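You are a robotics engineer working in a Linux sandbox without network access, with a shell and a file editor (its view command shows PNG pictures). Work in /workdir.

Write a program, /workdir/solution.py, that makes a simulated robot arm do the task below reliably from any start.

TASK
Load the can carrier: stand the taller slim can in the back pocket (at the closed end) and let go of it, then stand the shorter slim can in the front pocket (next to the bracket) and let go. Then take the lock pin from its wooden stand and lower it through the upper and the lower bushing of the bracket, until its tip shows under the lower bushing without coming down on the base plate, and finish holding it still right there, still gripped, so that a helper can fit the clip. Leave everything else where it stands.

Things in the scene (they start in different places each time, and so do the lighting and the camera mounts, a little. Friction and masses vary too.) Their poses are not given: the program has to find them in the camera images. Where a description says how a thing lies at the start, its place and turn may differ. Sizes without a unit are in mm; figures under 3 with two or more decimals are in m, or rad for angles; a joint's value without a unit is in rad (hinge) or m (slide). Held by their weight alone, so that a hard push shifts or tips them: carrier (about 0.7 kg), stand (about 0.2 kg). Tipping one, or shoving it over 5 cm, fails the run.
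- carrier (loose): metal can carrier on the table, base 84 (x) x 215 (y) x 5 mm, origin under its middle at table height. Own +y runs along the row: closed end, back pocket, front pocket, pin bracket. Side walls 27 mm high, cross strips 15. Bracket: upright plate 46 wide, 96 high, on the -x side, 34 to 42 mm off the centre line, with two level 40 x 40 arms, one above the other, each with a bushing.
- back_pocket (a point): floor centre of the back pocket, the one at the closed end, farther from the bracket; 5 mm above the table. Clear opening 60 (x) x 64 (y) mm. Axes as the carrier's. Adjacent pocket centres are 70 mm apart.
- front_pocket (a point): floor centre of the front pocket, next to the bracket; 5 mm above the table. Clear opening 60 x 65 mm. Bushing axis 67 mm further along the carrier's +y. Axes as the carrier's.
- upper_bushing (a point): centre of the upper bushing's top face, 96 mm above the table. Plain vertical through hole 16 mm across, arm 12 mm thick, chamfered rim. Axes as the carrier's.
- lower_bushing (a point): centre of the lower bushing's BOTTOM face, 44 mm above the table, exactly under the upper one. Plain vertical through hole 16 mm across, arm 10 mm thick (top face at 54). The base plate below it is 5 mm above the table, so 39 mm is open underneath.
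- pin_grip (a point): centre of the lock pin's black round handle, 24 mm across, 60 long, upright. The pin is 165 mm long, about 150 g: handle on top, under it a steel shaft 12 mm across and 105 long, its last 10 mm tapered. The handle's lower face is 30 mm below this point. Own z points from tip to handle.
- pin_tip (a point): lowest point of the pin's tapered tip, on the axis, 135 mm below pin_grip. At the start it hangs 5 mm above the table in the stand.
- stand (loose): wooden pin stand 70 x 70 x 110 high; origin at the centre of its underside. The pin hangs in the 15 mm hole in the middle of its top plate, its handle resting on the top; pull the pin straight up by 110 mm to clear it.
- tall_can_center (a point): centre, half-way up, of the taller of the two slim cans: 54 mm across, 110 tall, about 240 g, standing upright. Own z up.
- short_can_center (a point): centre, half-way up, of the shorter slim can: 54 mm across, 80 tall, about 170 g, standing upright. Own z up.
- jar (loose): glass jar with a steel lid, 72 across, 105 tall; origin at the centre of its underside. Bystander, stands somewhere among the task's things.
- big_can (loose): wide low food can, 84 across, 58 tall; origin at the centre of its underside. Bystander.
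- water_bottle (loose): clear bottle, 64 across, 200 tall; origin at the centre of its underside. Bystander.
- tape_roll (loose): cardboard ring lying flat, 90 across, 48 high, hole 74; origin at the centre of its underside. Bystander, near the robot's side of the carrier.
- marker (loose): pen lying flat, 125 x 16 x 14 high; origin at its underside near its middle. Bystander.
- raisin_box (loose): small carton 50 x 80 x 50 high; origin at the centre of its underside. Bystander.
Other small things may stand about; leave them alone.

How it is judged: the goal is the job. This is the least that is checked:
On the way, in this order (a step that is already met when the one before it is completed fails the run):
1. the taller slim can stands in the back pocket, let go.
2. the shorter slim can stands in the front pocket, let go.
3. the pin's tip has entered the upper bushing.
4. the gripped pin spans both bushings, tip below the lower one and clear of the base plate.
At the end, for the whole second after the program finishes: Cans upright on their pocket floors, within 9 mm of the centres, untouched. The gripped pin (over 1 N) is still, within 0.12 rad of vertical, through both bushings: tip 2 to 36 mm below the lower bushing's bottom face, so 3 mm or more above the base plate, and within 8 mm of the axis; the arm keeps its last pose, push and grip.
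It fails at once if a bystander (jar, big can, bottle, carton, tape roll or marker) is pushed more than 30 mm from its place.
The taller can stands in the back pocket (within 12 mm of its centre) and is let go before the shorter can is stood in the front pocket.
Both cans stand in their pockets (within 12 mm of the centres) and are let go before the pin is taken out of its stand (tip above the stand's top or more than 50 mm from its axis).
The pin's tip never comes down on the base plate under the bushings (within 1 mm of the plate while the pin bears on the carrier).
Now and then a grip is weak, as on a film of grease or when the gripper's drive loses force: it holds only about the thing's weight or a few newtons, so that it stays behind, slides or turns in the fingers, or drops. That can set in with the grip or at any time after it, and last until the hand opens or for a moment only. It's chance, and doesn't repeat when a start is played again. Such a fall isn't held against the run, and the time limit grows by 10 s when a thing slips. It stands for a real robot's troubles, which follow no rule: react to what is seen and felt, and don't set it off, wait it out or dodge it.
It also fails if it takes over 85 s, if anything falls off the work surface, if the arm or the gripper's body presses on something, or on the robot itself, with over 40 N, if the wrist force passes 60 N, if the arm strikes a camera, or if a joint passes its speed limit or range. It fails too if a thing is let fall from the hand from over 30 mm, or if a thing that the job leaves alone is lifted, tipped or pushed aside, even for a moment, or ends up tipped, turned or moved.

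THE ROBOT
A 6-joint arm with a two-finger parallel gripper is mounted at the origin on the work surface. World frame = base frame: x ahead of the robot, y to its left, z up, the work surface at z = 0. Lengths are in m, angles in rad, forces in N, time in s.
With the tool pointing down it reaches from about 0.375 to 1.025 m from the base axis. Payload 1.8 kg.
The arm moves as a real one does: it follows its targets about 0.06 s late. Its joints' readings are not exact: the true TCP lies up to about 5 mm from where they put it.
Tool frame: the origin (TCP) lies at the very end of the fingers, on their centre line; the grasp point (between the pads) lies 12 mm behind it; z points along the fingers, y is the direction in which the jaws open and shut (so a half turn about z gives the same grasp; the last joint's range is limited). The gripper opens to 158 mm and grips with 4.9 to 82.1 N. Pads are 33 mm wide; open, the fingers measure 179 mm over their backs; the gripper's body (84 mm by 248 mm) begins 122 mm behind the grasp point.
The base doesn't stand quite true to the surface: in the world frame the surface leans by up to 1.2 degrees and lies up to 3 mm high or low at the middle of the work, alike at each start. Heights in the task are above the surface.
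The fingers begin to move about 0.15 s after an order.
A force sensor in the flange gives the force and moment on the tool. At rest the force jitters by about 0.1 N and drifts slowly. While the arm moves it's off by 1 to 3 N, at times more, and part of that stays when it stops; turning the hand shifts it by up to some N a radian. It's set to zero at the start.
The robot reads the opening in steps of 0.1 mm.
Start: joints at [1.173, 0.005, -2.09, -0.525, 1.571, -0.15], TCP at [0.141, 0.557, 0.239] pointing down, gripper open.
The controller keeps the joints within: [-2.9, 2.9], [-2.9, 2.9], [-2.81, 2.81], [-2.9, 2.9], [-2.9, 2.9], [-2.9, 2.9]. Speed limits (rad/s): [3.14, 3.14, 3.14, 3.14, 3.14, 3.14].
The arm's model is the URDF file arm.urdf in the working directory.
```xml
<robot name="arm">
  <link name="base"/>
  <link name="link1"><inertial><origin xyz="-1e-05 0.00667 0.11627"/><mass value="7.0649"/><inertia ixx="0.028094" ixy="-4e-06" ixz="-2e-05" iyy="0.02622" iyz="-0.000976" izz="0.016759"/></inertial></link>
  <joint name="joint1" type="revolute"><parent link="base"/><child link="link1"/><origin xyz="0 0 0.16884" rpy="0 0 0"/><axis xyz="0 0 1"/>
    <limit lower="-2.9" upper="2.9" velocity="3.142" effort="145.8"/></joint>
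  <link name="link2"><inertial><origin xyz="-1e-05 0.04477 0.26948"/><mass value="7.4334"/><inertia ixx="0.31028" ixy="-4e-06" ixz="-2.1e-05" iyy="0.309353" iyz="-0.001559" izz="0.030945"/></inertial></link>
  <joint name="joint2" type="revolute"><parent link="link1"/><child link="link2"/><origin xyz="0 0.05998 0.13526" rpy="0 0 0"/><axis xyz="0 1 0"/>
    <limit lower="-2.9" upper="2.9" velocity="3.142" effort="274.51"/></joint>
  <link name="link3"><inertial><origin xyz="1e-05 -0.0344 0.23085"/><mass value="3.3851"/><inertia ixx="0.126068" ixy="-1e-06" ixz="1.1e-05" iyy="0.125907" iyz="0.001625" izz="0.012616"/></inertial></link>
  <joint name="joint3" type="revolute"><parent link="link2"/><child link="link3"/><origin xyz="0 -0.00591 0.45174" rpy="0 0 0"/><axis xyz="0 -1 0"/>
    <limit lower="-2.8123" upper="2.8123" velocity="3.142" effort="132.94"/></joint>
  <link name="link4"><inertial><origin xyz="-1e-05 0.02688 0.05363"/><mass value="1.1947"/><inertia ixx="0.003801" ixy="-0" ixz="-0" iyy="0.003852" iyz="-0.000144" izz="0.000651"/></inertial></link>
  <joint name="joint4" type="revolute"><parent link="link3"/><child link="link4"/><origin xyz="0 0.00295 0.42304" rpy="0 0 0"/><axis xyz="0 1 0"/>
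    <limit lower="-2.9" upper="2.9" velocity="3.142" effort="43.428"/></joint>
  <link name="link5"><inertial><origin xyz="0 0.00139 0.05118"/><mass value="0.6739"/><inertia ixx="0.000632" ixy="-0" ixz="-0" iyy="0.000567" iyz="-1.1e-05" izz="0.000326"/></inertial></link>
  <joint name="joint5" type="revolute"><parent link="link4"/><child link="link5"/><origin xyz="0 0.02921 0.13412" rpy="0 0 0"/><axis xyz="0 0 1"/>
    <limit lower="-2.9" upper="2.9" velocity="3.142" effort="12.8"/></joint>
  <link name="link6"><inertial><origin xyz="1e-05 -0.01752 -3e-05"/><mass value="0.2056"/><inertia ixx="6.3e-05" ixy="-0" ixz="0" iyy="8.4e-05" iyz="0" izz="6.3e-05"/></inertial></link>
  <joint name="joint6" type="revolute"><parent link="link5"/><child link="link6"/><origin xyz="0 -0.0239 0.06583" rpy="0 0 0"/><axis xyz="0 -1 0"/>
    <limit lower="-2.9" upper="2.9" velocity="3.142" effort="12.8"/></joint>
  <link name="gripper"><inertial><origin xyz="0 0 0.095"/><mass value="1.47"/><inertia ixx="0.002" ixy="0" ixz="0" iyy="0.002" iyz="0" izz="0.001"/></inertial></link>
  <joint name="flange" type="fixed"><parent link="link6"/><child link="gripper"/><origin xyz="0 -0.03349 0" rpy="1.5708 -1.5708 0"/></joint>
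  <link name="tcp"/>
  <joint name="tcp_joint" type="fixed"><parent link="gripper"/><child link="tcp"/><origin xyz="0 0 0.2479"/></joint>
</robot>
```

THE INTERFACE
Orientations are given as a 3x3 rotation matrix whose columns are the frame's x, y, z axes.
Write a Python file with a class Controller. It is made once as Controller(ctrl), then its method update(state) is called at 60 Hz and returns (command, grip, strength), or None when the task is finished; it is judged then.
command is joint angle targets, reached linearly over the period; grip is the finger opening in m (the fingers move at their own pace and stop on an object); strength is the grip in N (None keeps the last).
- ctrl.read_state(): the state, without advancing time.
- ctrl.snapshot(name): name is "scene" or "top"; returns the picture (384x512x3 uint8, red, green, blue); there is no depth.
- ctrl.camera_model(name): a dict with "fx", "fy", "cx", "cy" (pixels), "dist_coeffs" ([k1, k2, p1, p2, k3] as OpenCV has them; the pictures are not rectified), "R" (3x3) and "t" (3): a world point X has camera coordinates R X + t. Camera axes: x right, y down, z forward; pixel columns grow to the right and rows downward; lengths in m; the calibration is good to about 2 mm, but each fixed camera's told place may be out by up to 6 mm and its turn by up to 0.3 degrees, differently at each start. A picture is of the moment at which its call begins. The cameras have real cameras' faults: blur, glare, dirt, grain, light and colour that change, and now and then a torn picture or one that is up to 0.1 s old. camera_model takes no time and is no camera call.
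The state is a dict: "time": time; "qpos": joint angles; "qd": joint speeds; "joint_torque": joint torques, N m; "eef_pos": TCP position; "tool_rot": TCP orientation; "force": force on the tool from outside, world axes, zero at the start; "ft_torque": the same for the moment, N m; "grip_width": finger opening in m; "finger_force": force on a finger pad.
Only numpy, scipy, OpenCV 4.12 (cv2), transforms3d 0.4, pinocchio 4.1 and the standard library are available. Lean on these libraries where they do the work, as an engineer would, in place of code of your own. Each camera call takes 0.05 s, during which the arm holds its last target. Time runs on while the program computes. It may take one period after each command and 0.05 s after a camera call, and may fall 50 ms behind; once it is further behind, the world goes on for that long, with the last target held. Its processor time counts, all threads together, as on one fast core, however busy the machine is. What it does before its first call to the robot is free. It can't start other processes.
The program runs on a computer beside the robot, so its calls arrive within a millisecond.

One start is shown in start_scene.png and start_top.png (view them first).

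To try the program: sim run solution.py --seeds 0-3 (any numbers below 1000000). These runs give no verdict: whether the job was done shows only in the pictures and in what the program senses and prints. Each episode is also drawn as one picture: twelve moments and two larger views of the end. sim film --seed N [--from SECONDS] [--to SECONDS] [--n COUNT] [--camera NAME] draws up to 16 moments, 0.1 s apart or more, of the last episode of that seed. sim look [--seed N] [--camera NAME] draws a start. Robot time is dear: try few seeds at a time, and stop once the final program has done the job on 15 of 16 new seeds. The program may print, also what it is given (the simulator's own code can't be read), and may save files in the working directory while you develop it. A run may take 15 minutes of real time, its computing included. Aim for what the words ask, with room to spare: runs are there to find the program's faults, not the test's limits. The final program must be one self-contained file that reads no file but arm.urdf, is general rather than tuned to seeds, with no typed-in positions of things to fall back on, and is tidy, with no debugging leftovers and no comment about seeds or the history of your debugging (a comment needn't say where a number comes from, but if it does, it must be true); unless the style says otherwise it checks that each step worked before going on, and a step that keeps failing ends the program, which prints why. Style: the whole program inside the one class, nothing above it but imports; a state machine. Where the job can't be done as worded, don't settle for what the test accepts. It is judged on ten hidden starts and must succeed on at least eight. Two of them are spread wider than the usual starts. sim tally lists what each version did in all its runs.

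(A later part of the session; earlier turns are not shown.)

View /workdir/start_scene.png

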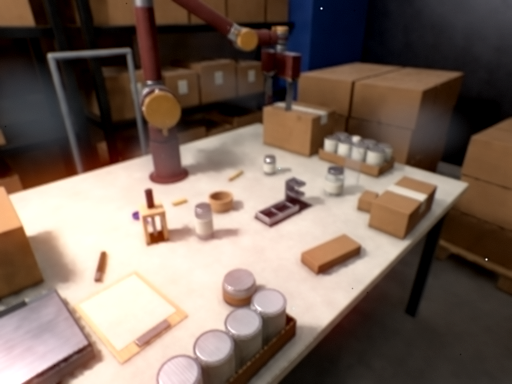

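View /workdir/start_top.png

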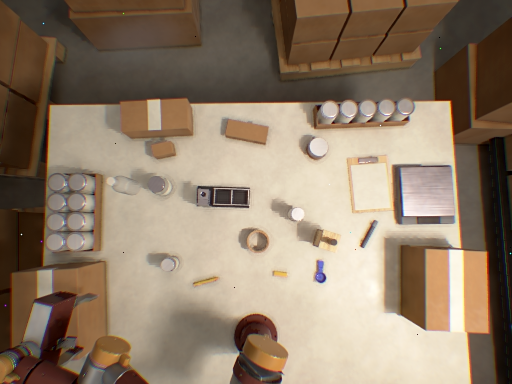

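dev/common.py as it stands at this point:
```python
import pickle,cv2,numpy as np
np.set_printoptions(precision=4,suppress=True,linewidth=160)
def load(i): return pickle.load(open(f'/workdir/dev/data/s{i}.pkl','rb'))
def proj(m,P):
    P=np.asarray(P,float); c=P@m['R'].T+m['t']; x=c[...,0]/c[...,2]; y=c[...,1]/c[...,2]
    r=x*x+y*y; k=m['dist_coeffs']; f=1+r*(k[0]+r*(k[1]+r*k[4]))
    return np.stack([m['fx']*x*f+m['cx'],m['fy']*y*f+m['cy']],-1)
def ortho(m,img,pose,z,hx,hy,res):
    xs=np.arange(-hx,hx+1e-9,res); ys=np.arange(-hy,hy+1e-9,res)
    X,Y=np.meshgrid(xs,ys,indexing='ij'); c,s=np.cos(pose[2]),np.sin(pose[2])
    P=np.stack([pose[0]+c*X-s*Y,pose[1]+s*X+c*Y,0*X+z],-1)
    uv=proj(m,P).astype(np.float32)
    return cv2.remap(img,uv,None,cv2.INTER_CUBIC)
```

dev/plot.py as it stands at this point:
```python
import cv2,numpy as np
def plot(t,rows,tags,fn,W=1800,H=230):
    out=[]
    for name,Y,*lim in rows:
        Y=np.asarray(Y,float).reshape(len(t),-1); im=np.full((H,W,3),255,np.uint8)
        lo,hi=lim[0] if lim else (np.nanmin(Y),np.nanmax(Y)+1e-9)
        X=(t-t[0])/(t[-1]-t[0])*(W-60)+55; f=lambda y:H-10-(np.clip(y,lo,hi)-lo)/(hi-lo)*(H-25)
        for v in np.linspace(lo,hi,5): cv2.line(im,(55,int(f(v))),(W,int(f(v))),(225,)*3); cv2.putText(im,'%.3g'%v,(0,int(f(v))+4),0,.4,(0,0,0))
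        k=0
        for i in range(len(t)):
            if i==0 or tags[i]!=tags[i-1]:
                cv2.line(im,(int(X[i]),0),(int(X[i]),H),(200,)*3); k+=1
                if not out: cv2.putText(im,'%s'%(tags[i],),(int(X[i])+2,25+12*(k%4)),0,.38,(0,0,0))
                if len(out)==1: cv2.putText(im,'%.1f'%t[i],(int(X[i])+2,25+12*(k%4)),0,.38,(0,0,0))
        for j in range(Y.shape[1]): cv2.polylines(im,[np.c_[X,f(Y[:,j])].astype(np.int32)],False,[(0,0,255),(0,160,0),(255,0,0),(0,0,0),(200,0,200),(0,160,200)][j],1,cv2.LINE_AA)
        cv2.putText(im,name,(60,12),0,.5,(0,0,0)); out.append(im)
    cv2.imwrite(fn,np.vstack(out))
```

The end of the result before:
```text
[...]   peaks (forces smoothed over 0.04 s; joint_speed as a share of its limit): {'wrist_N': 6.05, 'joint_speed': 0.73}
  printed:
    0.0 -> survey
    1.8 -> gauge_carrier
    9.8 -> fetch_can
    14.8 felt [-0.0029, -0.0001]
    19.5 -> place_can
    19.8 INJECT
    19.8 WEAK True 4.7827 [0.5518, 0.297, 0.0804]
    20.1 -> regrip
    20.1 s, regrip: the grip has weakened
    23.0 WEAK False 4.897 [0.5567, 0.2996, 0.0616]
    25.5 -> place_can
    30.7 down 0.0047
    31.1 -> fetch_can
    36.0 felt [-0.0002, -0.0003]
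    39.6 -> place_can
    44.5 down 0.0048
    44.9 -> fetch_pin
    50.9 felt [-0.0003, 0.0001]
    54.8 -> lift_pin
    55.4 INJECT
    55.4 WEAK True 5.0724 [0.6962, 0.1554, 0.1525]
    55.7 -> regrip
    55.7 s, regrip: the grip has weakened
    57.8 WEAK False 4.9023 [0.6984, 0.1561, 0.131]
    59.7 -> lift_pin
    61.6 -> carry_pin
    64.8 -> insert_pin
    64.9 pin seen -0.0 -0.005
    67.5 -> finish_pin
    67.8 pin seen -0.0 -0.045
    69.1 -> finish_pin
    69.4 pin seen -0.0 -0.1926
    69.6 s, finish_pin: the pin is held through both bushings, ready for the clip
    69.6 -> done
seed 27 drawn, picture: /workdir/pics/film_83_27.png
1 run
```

```bash
cd /workdir; awk 'length>120' solution.py; sim run solution.py --seeds 1001-1008
```

```text
seed 1001: ran (61.78 s, 1.22 s of it while the program computed)
  peaks (forces smoothed over 0.04 s; joint_speed as a share of its limit): {'wrist_N': 6.7, 'joint_speed': 0.73}
  printed:
    60.5 s, finish_pin: the pin is held through both bushings, ready for the clip
seed 1002: ran (61.28 s, 1.19 s of it while the program computed)
  peaks (forces smoothed over 0.04 s; joint_speed as a share of its limit): {'wrist_N': 5.67, 'joint_speed': 0.73}
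  printed:
    60.0 s, finish_pin: the pin is held through both bushings, ready for the clip
seed 1003: ran (61.57 s, 1.18 s of it while the program computed)
  peaks (forces smoothed over 0.04 s; joint_speed as a share of its limit): {'wrist_N': 7.26, 'joint_speed': 0.73}
  printed:
    60.3 s, finish_pin: the pin is held through both bushings, ready for the clip
seed 1004: ran (59.89 s, 1.23 s of it while the program computed)
  peaks (forces smoothed over 0.04 s; joint_speed as a share of its limit): {'wrist_N': 6.17, 'joint_speed': 0.73}
  printed:
    58.6 s, finish_pin: the pin is held through both bushings, ready for the clip
seed 1005: ran (59.31 s, 1.04 s of it while the program computed)
  peaks (forces smoothed over 0.04 s; joint_speed as a share of its limit): {'wrist_N': 5.82, 'joint_speed': 0.73}
  printed:
    58.0 s, finish_pin: the pin is held through both bushings, ready for the clip
seed 1006: ran (59.88 s, 1.16 s of it while the program computed)
  peaks (forces smoothed over 0.04 s; joint_speed as a share of its limit): {'wrist_N': 6.13, 'joint_speed': 0.73}
  printed:
    58.6 s, finish_pin: the pin is held through both bushings, ready for the clip
seed 1007: ran (61.81 s, 1.11 s of it while the program computed)
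  peaks (forces smoothed over 0.04 s; joint_speed as a share of its limit): {'wrist_N': 5.68, 'joint_speed': 0.73}
  printed:
    19.3 s, regrip: the grip has weakened
    60.5 s, finish_pin: the pin is held through both bushings, ready for the clip
seed 1008: ran (57.65 s, 1.17 s of it while the program computed)
  peaks (forces smoothed over 0.04 s; joint_speed as a share of its limit): {'wrist_N': 5.46, 'joint_speed': 0.73}
  printed:
    56.4 s, finish_pin: the pin is held through both bushings, ready for the clip
seed 1001 drawn, picture: /workdir/pics/film_91_1001.png
seed 1002 drawn, picture: /workdir/pics/film_91_1002.png
seed 1003 drawn, picture: /workdir/pics/film_91_1003.png
seed 1004 drawn, picture: /workdir/pics/film_91_1004.png
seed 1005 drawn, picture: /workdir/pics/film_91_1005.png
seed 1006 drawn, picture: /workdir/pics/film_91_1006.png
seed 1007 drawn, picture: /workdir/pics/film_91_1007.png
seed 1008 drawn, picture: /workdir/pics/film_91_1008.png
8 run
```

```bash
cd /workdir; sim run solution.py --seeds 1009-1016 | grep -v drawn; cat > dev/ends.py <<'E'
import cv2,numpy as np,glob,sys
for n,a in enumerate((1001,1009)):
    T=[]
    for s in range(a,a+8):
        im=cv2.imread(sorted(glob.glob(f'/workdir/pics/film_*_{s}.png'))[-1])
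        end=im[675:1125,600:1200]; st=cv2.resize(im[0:225,0:300],(600,450),interpolation=cv2.INTER_CUBIC)
        c=lambda x:cv2.resize(x[140:350,130:460],None,fx=1.45,fy=1.45,interpolation=cv2.INTER_CUBIC)
        t=np.hstack([c(st),c(end)]); cv2.putText(t,str(s),(3,18),0,.6,(0,255,255),2); T.append(t)
    cv2.imwrite(f'/workdir/dev/e{n}.png',np.vstack([np.hstack(T[i:i+2]) for i in range(0,8,2)]))
E
python dev/ends.py
```

View /workdir/dev/e0.png

View /workdir/dev/e1.png

```text
seed 1009: ran (61.65 s, 1.18 s of it while the program computed)
  peaks (forces smoothed over 0.04 s; joint_speed as a share of its limit): {'wrist_N': 9.88, 'joint_speed': 0.73}
  printed:
    60.4 s, finish_pin: the pin is held through both bushings, ready for the clip
seed 1010: ran (59.45 s, 1.17 s of it while the program computed)
  peaks (forces smoothed over 0.04 s; joint_speed as a share of its limit): {'wrist_N': 6.41, 'joint_speed': 0.73}
  printed:
    58.1 s, finish_pin: the pin is held through both bushings, ready for the clip
seed 1011: ran (58.32 s, 1.18 s of it while the program computed)
  peaks (forces smoothed over 0.04 s; joint_speed as a share of its limit): {'wrist_N': 7.5, 'joint_speed': 0.73}
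  printed:
    57.0 s, finish_pin: the pin is held through both bushings, ready for the clip
seed 1012: ran (60.52 s, 1.2 s of it while the program computed)
  peaks (forces smoothed over 0.04 s; joint_speed as a share of its limit): {'wrist_N': 6.14, 'joint_speed': 0.73}
  printed:
    59.2 s, finish_pin: the pin is held through both bushings, ready for the clip
seed 1013: ran (63.59 s, 1.23 s of it while the program computed)
  peaks (forces smoothed over 0.04 s; joint_speed as a share of its limit): {'wrist_N': 10.23, 'joint_speed': 0.73}
  printed:
    41.9 s, place_can: the hand stopped -5 mm from its expected height
    62.3 s, finish_pin: the pin is held through both bushings, ready for the clip
seed 1014: ran (62.14 s, 1.12 s of it while the program computed)
  peaks (forces smoothed over 0.04 s; joint_speed as a share of its limit): {'wrist_N': 5.67, 'joint_speed': 0.73}
  printed:
    34.0 s, regrip: the grip has weakened
    60.8 s, finish_pin: the pin is held through both bushings, ready for the clip
seed 1015: ran (61.05 s, 1.17 s of it while the program computed)
  peaks (forces smoothed over 0.04 s; joint_speed as a share of its limit): {'wrist_N': 6.68, 'joint_speed': 0.73}
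  printed:
    59.8 s, finish_pin: the pin is held through both bushings, ready for the clip
seed 1016: ran (60.38 s, 1.2 s of it while the program computed)
  peaks (forces smoothed over 0.04 s; joint_speed as a share of its limit): {'wrist_N': 6.43, 'joint_speed': 0.73}
  printed:
    59.1 s, finish_pin: the pin is held through both bushings, ready for the clip
8 run
```

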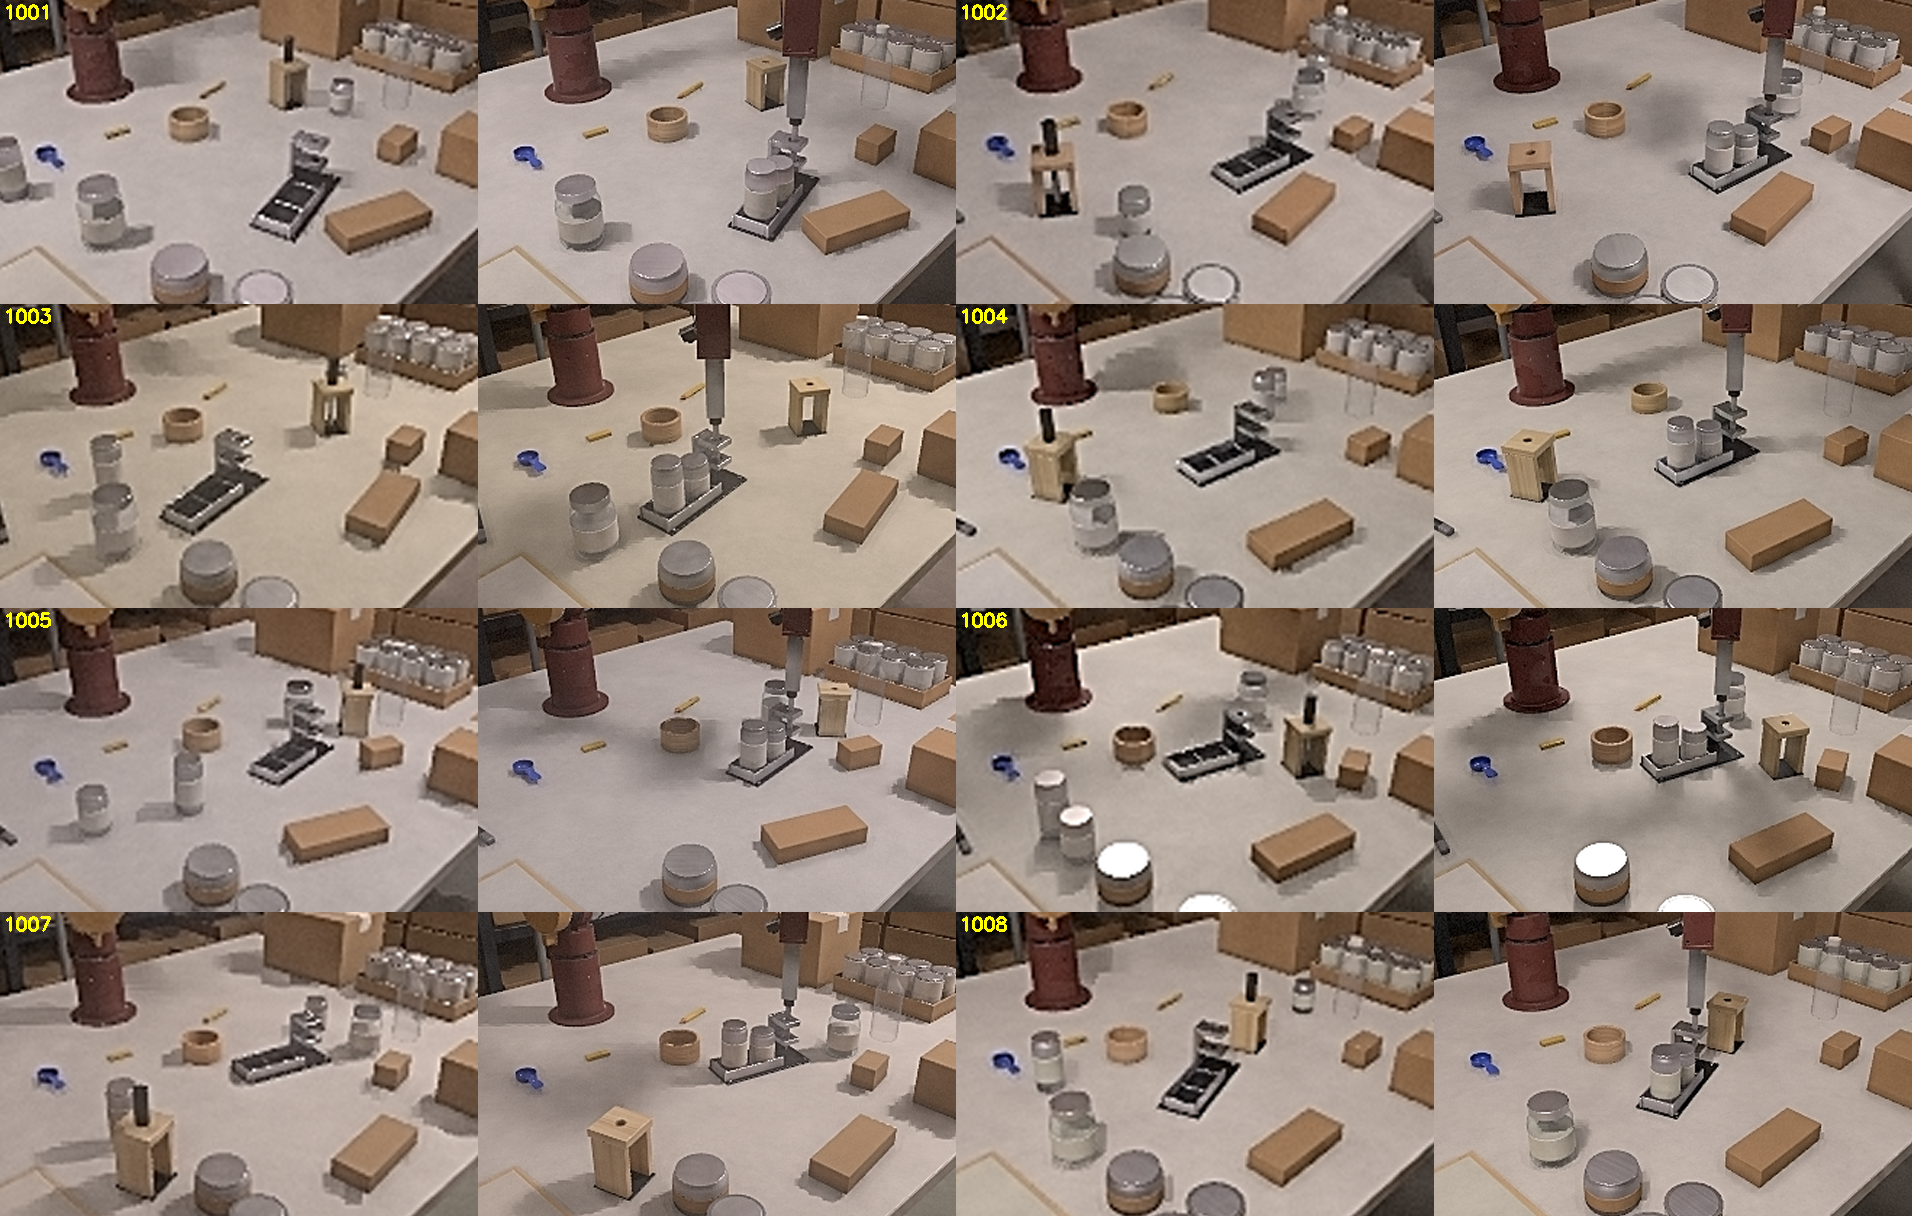

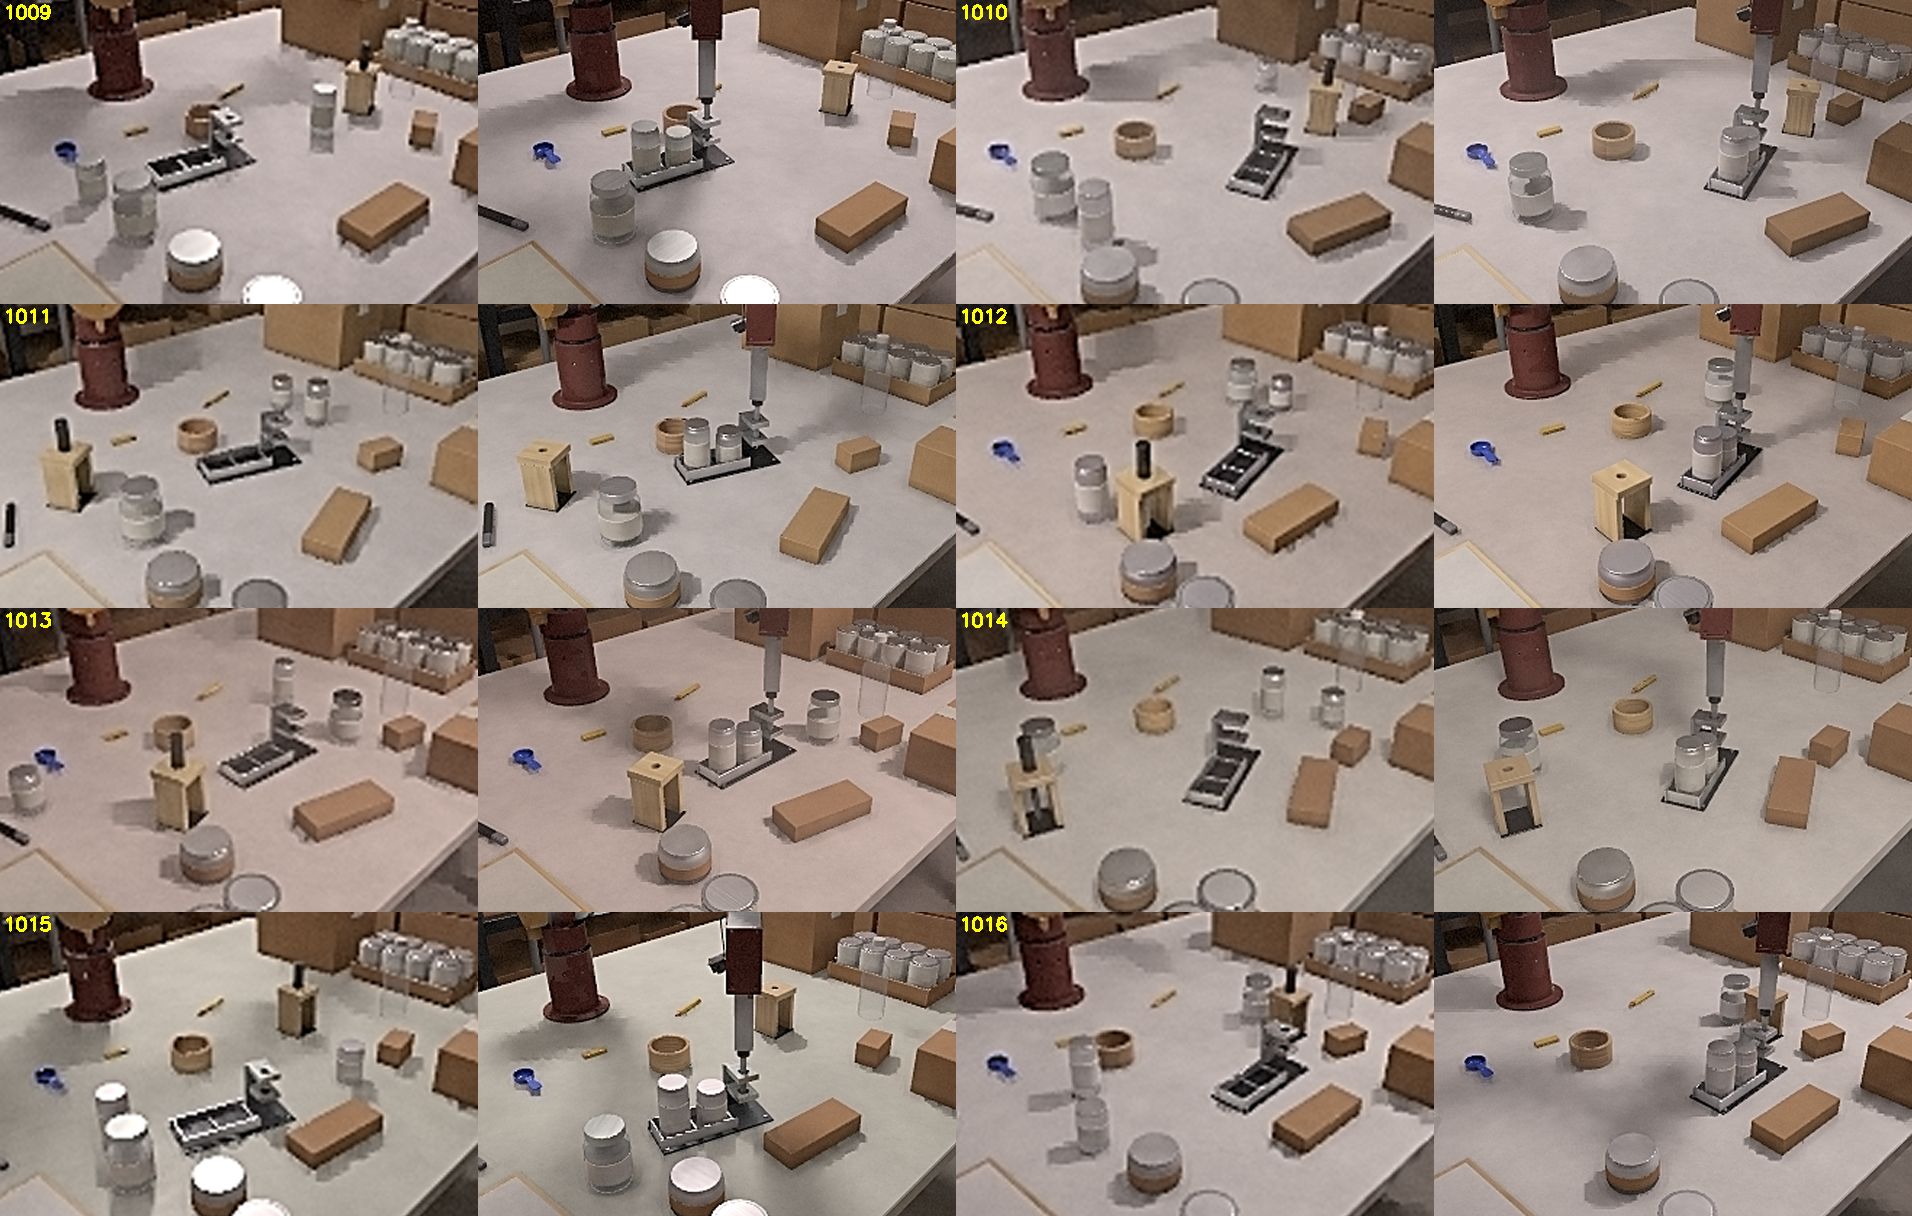

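```bash
cd /workdir; sim tally solution.py | tail -8; python -c "
import cv2,numpy as np,glob
T=[]
for s,(x,y) in {1009:(228,120),1011:(278,135),1006:(290,125),1015:(265,172),1002:(330,130),1007:(310,115)}.items():
    im=cv2.imread(sorted(glob.glob(f'pics/film_*_{s}.png'))[-1]); u,v=int(730+x/1.45),int(815+y/1.45)
    T.append(cv2.resize(im[v-35:v+40,u-22:u+22],None,fx=7,fy=7,interpolation=cv2.INTER_CUBIC))
cv2.imwrite('dev/b.png',np.hstack(T))"; grep -n -i -E "seed|debug|\.log\(|open\(|pickle" solution.py; rm -rf __pycache__
```

View /workdir/dev/b.png

```text
version 6, dev/prog.py: 4 runs, on seeds 9-12; peak wrist force 8 N, highest fall 0 mm, largest shift of a thing to be left alone 3 mm
version 7, dev/prog.py: 4 runs, on seeds 13-16; peak wrist force 7 N, highest fall 110 mm, largest shift of a thing to be left alone 0 mm
version 8, dev/prog.py: 4 runs, on seeds 13-14,16-17; peak wrist force 7 N, highest fall 79 mm, largest shift of a thing to be left alone 4 mm
version 9, dev/prog.py: 3 runs, on seeds 18-20; peak wrist force 6 N, highest fall 0 mm, largest shift of a thing to be left alone 3 mm
version 10, dev/prog.py: 4 runs, on seeds 14,24,34,43; peak wrist force 0 N, highest fall 0 mm, largest shift of a thing to be left alone 0 mm
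version 11, dev/prog.py: 3 runs, on seeds 24,34,43; peak wrist force 10 N, highest fall 70 mm, largest shift of a thing to be left alone 3 mm
version 12, dev/prog.py: 1 runs, on seeds 27; peak wrist force 6 N, highest fall 0 mm, largest shift of a thing to be left alone 0 mm
version 13, solution.py as it stands: 16 runs, on seeds 1001-1016; peak wrist force 10 N, highest fall 0 mm, largest shift of a thing to be left alone 4 mm
695:        grey, log = rgb.mean(axis=2), np.log(rgb + 20)
```

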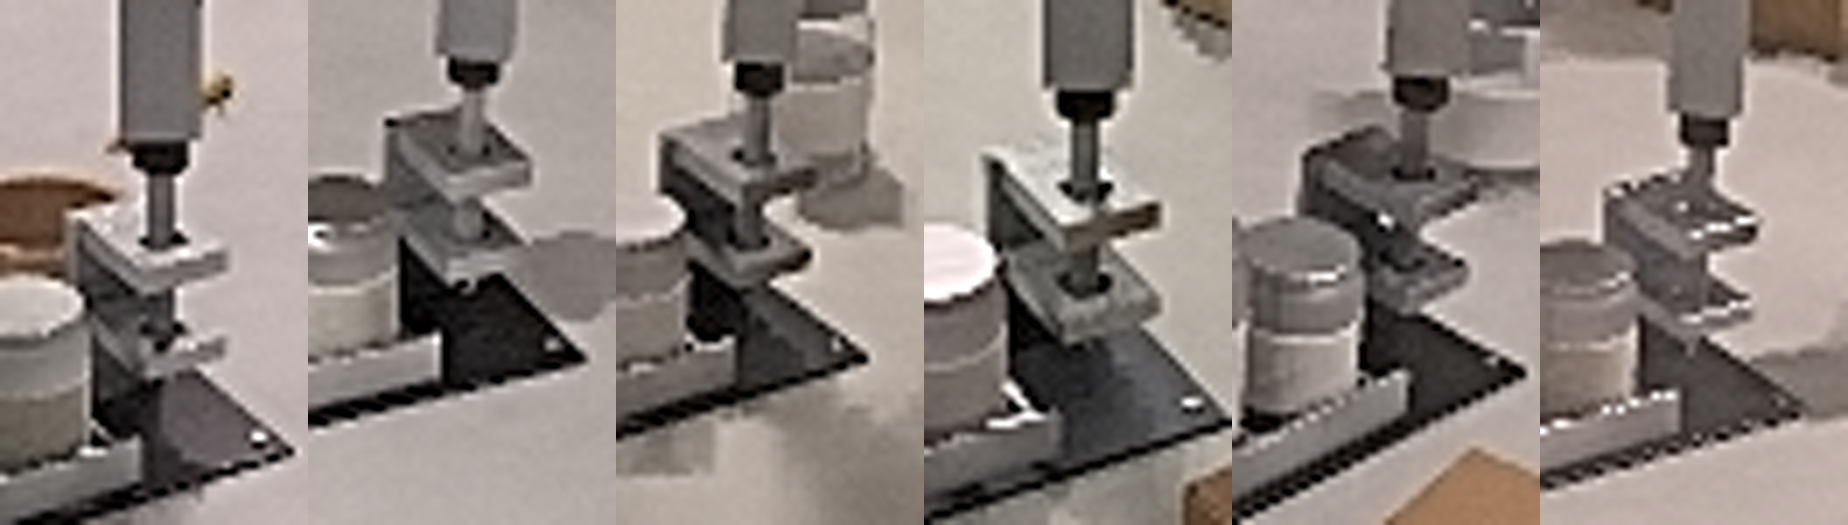

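```bash
cd /workdir; sim tally | cut -c1-220; cd dev; cat > st.py <<'E'
from common import *; import glob,sys
for f in sorted(glob.glob('runs/r*.pkl')):
    R=pickle.load(open(f,'rb'))['rec']
    k=[i for i in range(1,len(R)) if R[i]['held'] and not R[i-1]['held'] and R[i]['held']<.03]
    if not k: continue
    k=k[0]; L=[]
    for r in R[k:]:
        if r['pos'][2]>R[k]['pos'][2]+.103: break
        L.append(r)
    d=np.array([r['pos']-R[k]['pos'] for r in L])*1e3; j=np.hypot(d[:,0],d[:,1]).argmax()
    M=np.array([r['wr'][3:5] for r in L])
    print(f,'dev',d[j].round(1),'t %.2f'%(L[j]['t']-L[0]['t']),'qerr',((L[j]['q']-L[max(j-4,0)]['qc'])*1e3).round(1),'M',np.ptp(M,axis=0).round(2))
E
python st.py
```

```text
versions 1-1: 48 runs
version 2, dev/exp1.py: 1 runs, on seeds 3; peak wrist force 8 N, highest fall 0 mm, largest shift of a thing to be left alone 0 mm
version 3, dev/exp2.py: 2 runs, on seeds 2,7; peak wrist force 20 N, highest fall 0 mm, largest shift of a thing to be left alone 0 mm
version 4, dev/prog.py: 1 runs, on seeds 3; peak wrist force 7 N, highest fall 0 mm, largest shift of a thing to be left alone 1 mm
version 5, dev/prog.py: 8 runs, on seeds 0-2,4-8; peak wrist force 8 N, highest fall 0 mm, largest shift of a thing to be left alone 4 mm
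version 6, dev/prog.py: 4 runs, on seeds 9-12; peak wrist force 8 N, highest fall 0 mm, largest shift of a thing to be left alone 3 mm
version 7, dev/prog.py: 4 runs, on seeds 13-16; peak wrist force 7 N, highest fall 110 mm, largest shift of a thing to be left alone 0 mm
version 8, dev/prog.py: 4 runs, on seeds 13-14,16-17; peak wrist force 7 N, highest fall 79 mm, largest shift of a thing to be left alone 4 mm
version 9, dev/prog.py: 3 runs, on seeds 18-20; peak wrist force 6 N, highest fall 0 mm, largest shift of a thing to be left alone 3 mm
version 10, dev/prog.py: 4 runs, on seeds 14,24,34,43; peak wrist force 0 N, highest fall 0 mm, largest shift of a thing to be left alone 0 mm
version 11, dev/prog.py: 3 runs, on seeds 24,34,43; peak wrist force 10 N, highest fall 70 mm, largest shift of a thing to be left alone 3 mm
version 12, dev/prog.py: 1 runs, on seeds 27; peak wrist force 6 N, highest fall 0 mm, largest shift of a thing to be left alone 0 mm
version 13, solution.py as it stands: 16 runs, on seeds 1001-1016; peak wrist force 10 N, highest fall 0 mm, largest shift of a thing to be left alone 4 mm
runs/r0.pkl dev [-2.8  1.9  2.3] t 0.33 qerr [ 0.   2.5 -4.1  2.5 -0.1 -0.2] M [0.37 0.41]
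runs/r1.pkl dev [-1.7  1.4  3.2] t 0.35 qerr [-0.2  4.5 -3.3 -0.1  0.3 -0.2] M [0.31 0.26]
runs/r10.pkl dev [-4.6 -0.9  3.2] t 0.45 qerr [-0.2  5.7 -7.2 -2.9 -1.1 -0. ] M [0.29 0.34]
runs/r11.pkl dev [-3.   3.6  2.1] t 0.42 qerr [-0.4  6.3 -7.  -2.1  0.7 -0.5] M [0.45 0.29]
runs/r12.pkl dev [-4.3  1.5  3.3] t 0.47 qerr [-0.6  6.4 -7.1 -2.   0.2 -0.3] M [0.23 0.43]
runs/r13.pkl dev [-4.2 -2.1  3. ] t 0.45 qerr [ 0.1  6.2 -7.2 -2.2  0.5 -0.5] M [0.21 0.29]
runs/r14.pkl dev [-4.1  2.6  3. ] t 0.45 qerr [-0.4  6.4 -7.  -1.5  0.7 -0.3] M [0.32 0.38]
runs/r16.pkl dev [-3.8  2.   2.5] t 0.43 qerr [-0.6  6.4 -6.1 -1.5  0.3 -0.2] M [0.46 0.89]
runs/r17.pkl dev [-3.4  2.4  3.4] t 0.47 qerr [-0.1  6.7 -6.  -1.3  0.3 -0.2] M [0.46 0.83]
runs/r18.pkl dev [-4.2 -1.9  2.5] t 0.45 qerr [-1.1  6.3 -7.  -1.9 -0.9 -0. ] M [0.29 0.32]
runs/r19.pkl dev [-3.9 -2.2  2.4] t 0.42 qerr [-0.8  5.8 -7.1 -2.8  0.2 -0.3] M [0.22 0.37]
runs/r2.pkl dev [-3.3 -1.   1.6] t 0.32 qerr [ 0.2  2.7 -3.8  1.8 -1.4 -0.1] M [0.25 0.29]
runs/r20.pkl dev [-3.1  2.8  3.1] t 0.43 qerr [-0.4  5.7 -6.9 -3.3  0.4 -0.5] M [0.34 0.26]
runs/r24.pkl dev [-3.7 -2.5  3.3] t 0.45 qerr [-1.8  5.7 -7.3 -3.  -1.  -0.1] M [0.31 0.23]
runs/r27.pkl dev [-4.4 -0.7  3.2] t 0.47 qerr [-0.4  6.4 -6.8 -1.6 -0.1 -0.2] M [0.23 0.94]
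runs/r3.pkl dev [-2.2 -0.5  1.9] t 0.30 qerr [-0.5  2.6 -2.8  0.3  0.6 -0.4] M [0.19 0.24]
runs/r34.pkl dev [-4.2 -1.2  3. ] t 0.45 qerr [-0.6  6.1 -7.1 -2.6 -0.6 -0.5] M [0.2  0.37]
runs/r4.pkl dev [-4.9 -1.1  5.6] t 0.38 qerr [ 0.2  1.5 -7.   0.4 -0.2 -0. ] M [0.23 0.25]
runs/r43.pkl dev [-3.2  2.7  3. ] t 0.43 qerr [-0.3  5.9 -6.7 -2.9  0.4 -0.2] M [0.35 0.25]
runs/r5.pkl dev [-2.2  2.1  3.2] t 0.37 qerr [-0.8  6.8 -2.3  1.7  0.3 -0.3] M [0.29 0.27]
runs/r6.pkl dev [-2.2 -1.1  2.9] t 0.35 qerr [-0.   5.7 -1.8  1.5 -1.9 -0.1] M [0.22 0.18]
runs/r7.pkl dev [-3.7 -0.9  4. ] t 0.40 qerr [-0.1  7.3 -2.9  2.4 -1.1 -0.2] M [0.21 0.42]
runs/r8.pkl dev [-4.5 -0.4  8.5] t 0.42 qerr [ 0.1  1.5 -7.  -1.4 -1.1 -0.1] M [0.19 0.25]
runs/r9.pkl dev [-4.1 -1.3  2.2] t 0.42 qerr [-0.9  6.  -6.9 -3.1 -0.3 -0.7] M [0.21 0.32]
```

```bash
cd /workdir/dev; cat > idf.py <<'E'
from common import *; import pinocchio as pin; from plot import plot
m=pin.buildModelFromUrdf('../arm.urdf'); d=m.createData()
for fn in ('exp1.pkl','exp2.pkl'):
    L,_=pickle.load(open(fn,'rb')); g=lambda k:np.array([l[1][k] for l in L]); t=g('time'); q=g('qpos'); qd=g('qd'); tau=g('joint_torque'); qc=np.array([l[2] for l in L])
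    G=np.array([pin.computeGeneralizedGravity(m,d,x).copy() for x in q]); r=tau-G
    qdd=np.gradient(qd,t,axis=0); ID=np.array([pin.rnea(m,d,a,b,c).copy() for a,b,c in zip(q,qd,qdd)])
    tt=np.arange(t[0],t[-1],1/60)
    for j in range(5):
        mv=abs(qd[:,j])>.01; A=np.c_[np.sign(qd[:,j]),qd[:,j],G[:,j],np.ones(len(t)),np.sign(qd[:,j])*abs(G[:,j])]
        c=np.linalg.lstsq(A[mv],(tau-ID)[mv,j])[0]; best=None
        for lag in np.arange(.04,.1,.005):
            ref=np.interp(t-lag,t,qc[:,j]); e=ref-q[:,j]; I=np.cumsum(e*np.gradient(t)); dv=np.gradient(ref,t)
            B=np.c_[e,I,qd[:,j],dv]; k=12; slow=np.abs(qd).max(1)<.15; ok=slow[k:]&slow[:-k]
            X=(B[k:]-B[:-k])[ok]; y=(r[k:,j]-r[:-k,j])[ok]; w=np.linalg.lstsq(X,y)[0]; s=np.std(X@w-y)/np.std(y)
            if best is None or s<best[0]: best=(s,lag,w)
        print(fn,j,'fric',c.round(2),'res %.2f lag %.3f'%best[:2],'Kp Ki Kv Kff',best[2].round(0),'delta mrad %.1f'%(c[0]/best[2][0]*1e3))
    if fn=='exp1.pkl':
        k=(t>6.5)&(t<19); plot(t[k],[('tau-g',r[k,:4]),('qerr',(q-qc)[k,:4]*1e3,(-10,10))],[l[0] for l,x in zip(L,k) if x],'a.png',W=1500,H=260)
E
python idf.py
```

View /workdir/dev/a.png

```text
exp1.pkl 0 fric [ 6.28  7.66  0.   -1.8   0.  ] res 0.30 lag 0.040 Kp Ki Kv Kff [1669. 6452.  -79.   64.] delta mrad 3.8
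exp1.pkl 1 fric [ 9.29 13.76  0.22  5.05  0.15] res 0.26 lag 0.065 Kp Ki Kv Kff [ 3254. 13516.  -235.   243.] delta mrad 2.9
exp1.pkl 2 fric [ 4.98  6.86  0.1  -2.25  0.03] res 0.26 lag 0.070 Kp Ki Kv Kff [1593. 6749.  -77.   89.] delta mrad 3.1
exp1.pkl 3 fric [-114.34    1.81   -9.56  -49.22   22.74] res 0.34 lag 0.060 Kp Ki Kv Kff [ 487. 1743.  -20.   20.] delta mrad -234.7
exp1.pkl 4 fric [  0.07  -0.92 -62.74  -0.18 -12.86] res 0.97 lag 0.075 Kp Ki Kv Kff [  6. 134.   0.   7.] delta mrad 10.7
exp2.pkl 0 fric [ 0.43  7.65 -0.   -7.81  0.  ] res 0.25 lag 0.065 Kp Ki Kv Kff [1781. 7399. -129.  135.] delta mrad 0.2
exp2.pkl 1 fric [ 9.31 14.31  0.15  4.99  0.1 ] res 0.22 lag 0.060 Kp Ki Kv Kff [2713. 9604. -171.  208.] delta mrad 3.4
exp2.pkl 2 fric [ 4.11  7.14  0.03 -1.02  0.04] res 0.23 lag 0.060 Kp Ki Kv Kff [1557. 5824.  -62.   64.] delta mrad 2.6
exp2.pkl 3 fric [-37.52   1.35  22.79 117.04   7.81] res 0.19 lag 0.060 Kp Ki Kv Kff [ 536. 1992.  -20.   19.] delta mrad -70.0
exp2.pkl 4 fric [ -0.02   1.96  34.78   0.04 -19.7 ] res 0.51 lag 0.040 Kp Ki Kv Kff [  -0. 1565.   -0.   -4.] delta mrad 475.5
```

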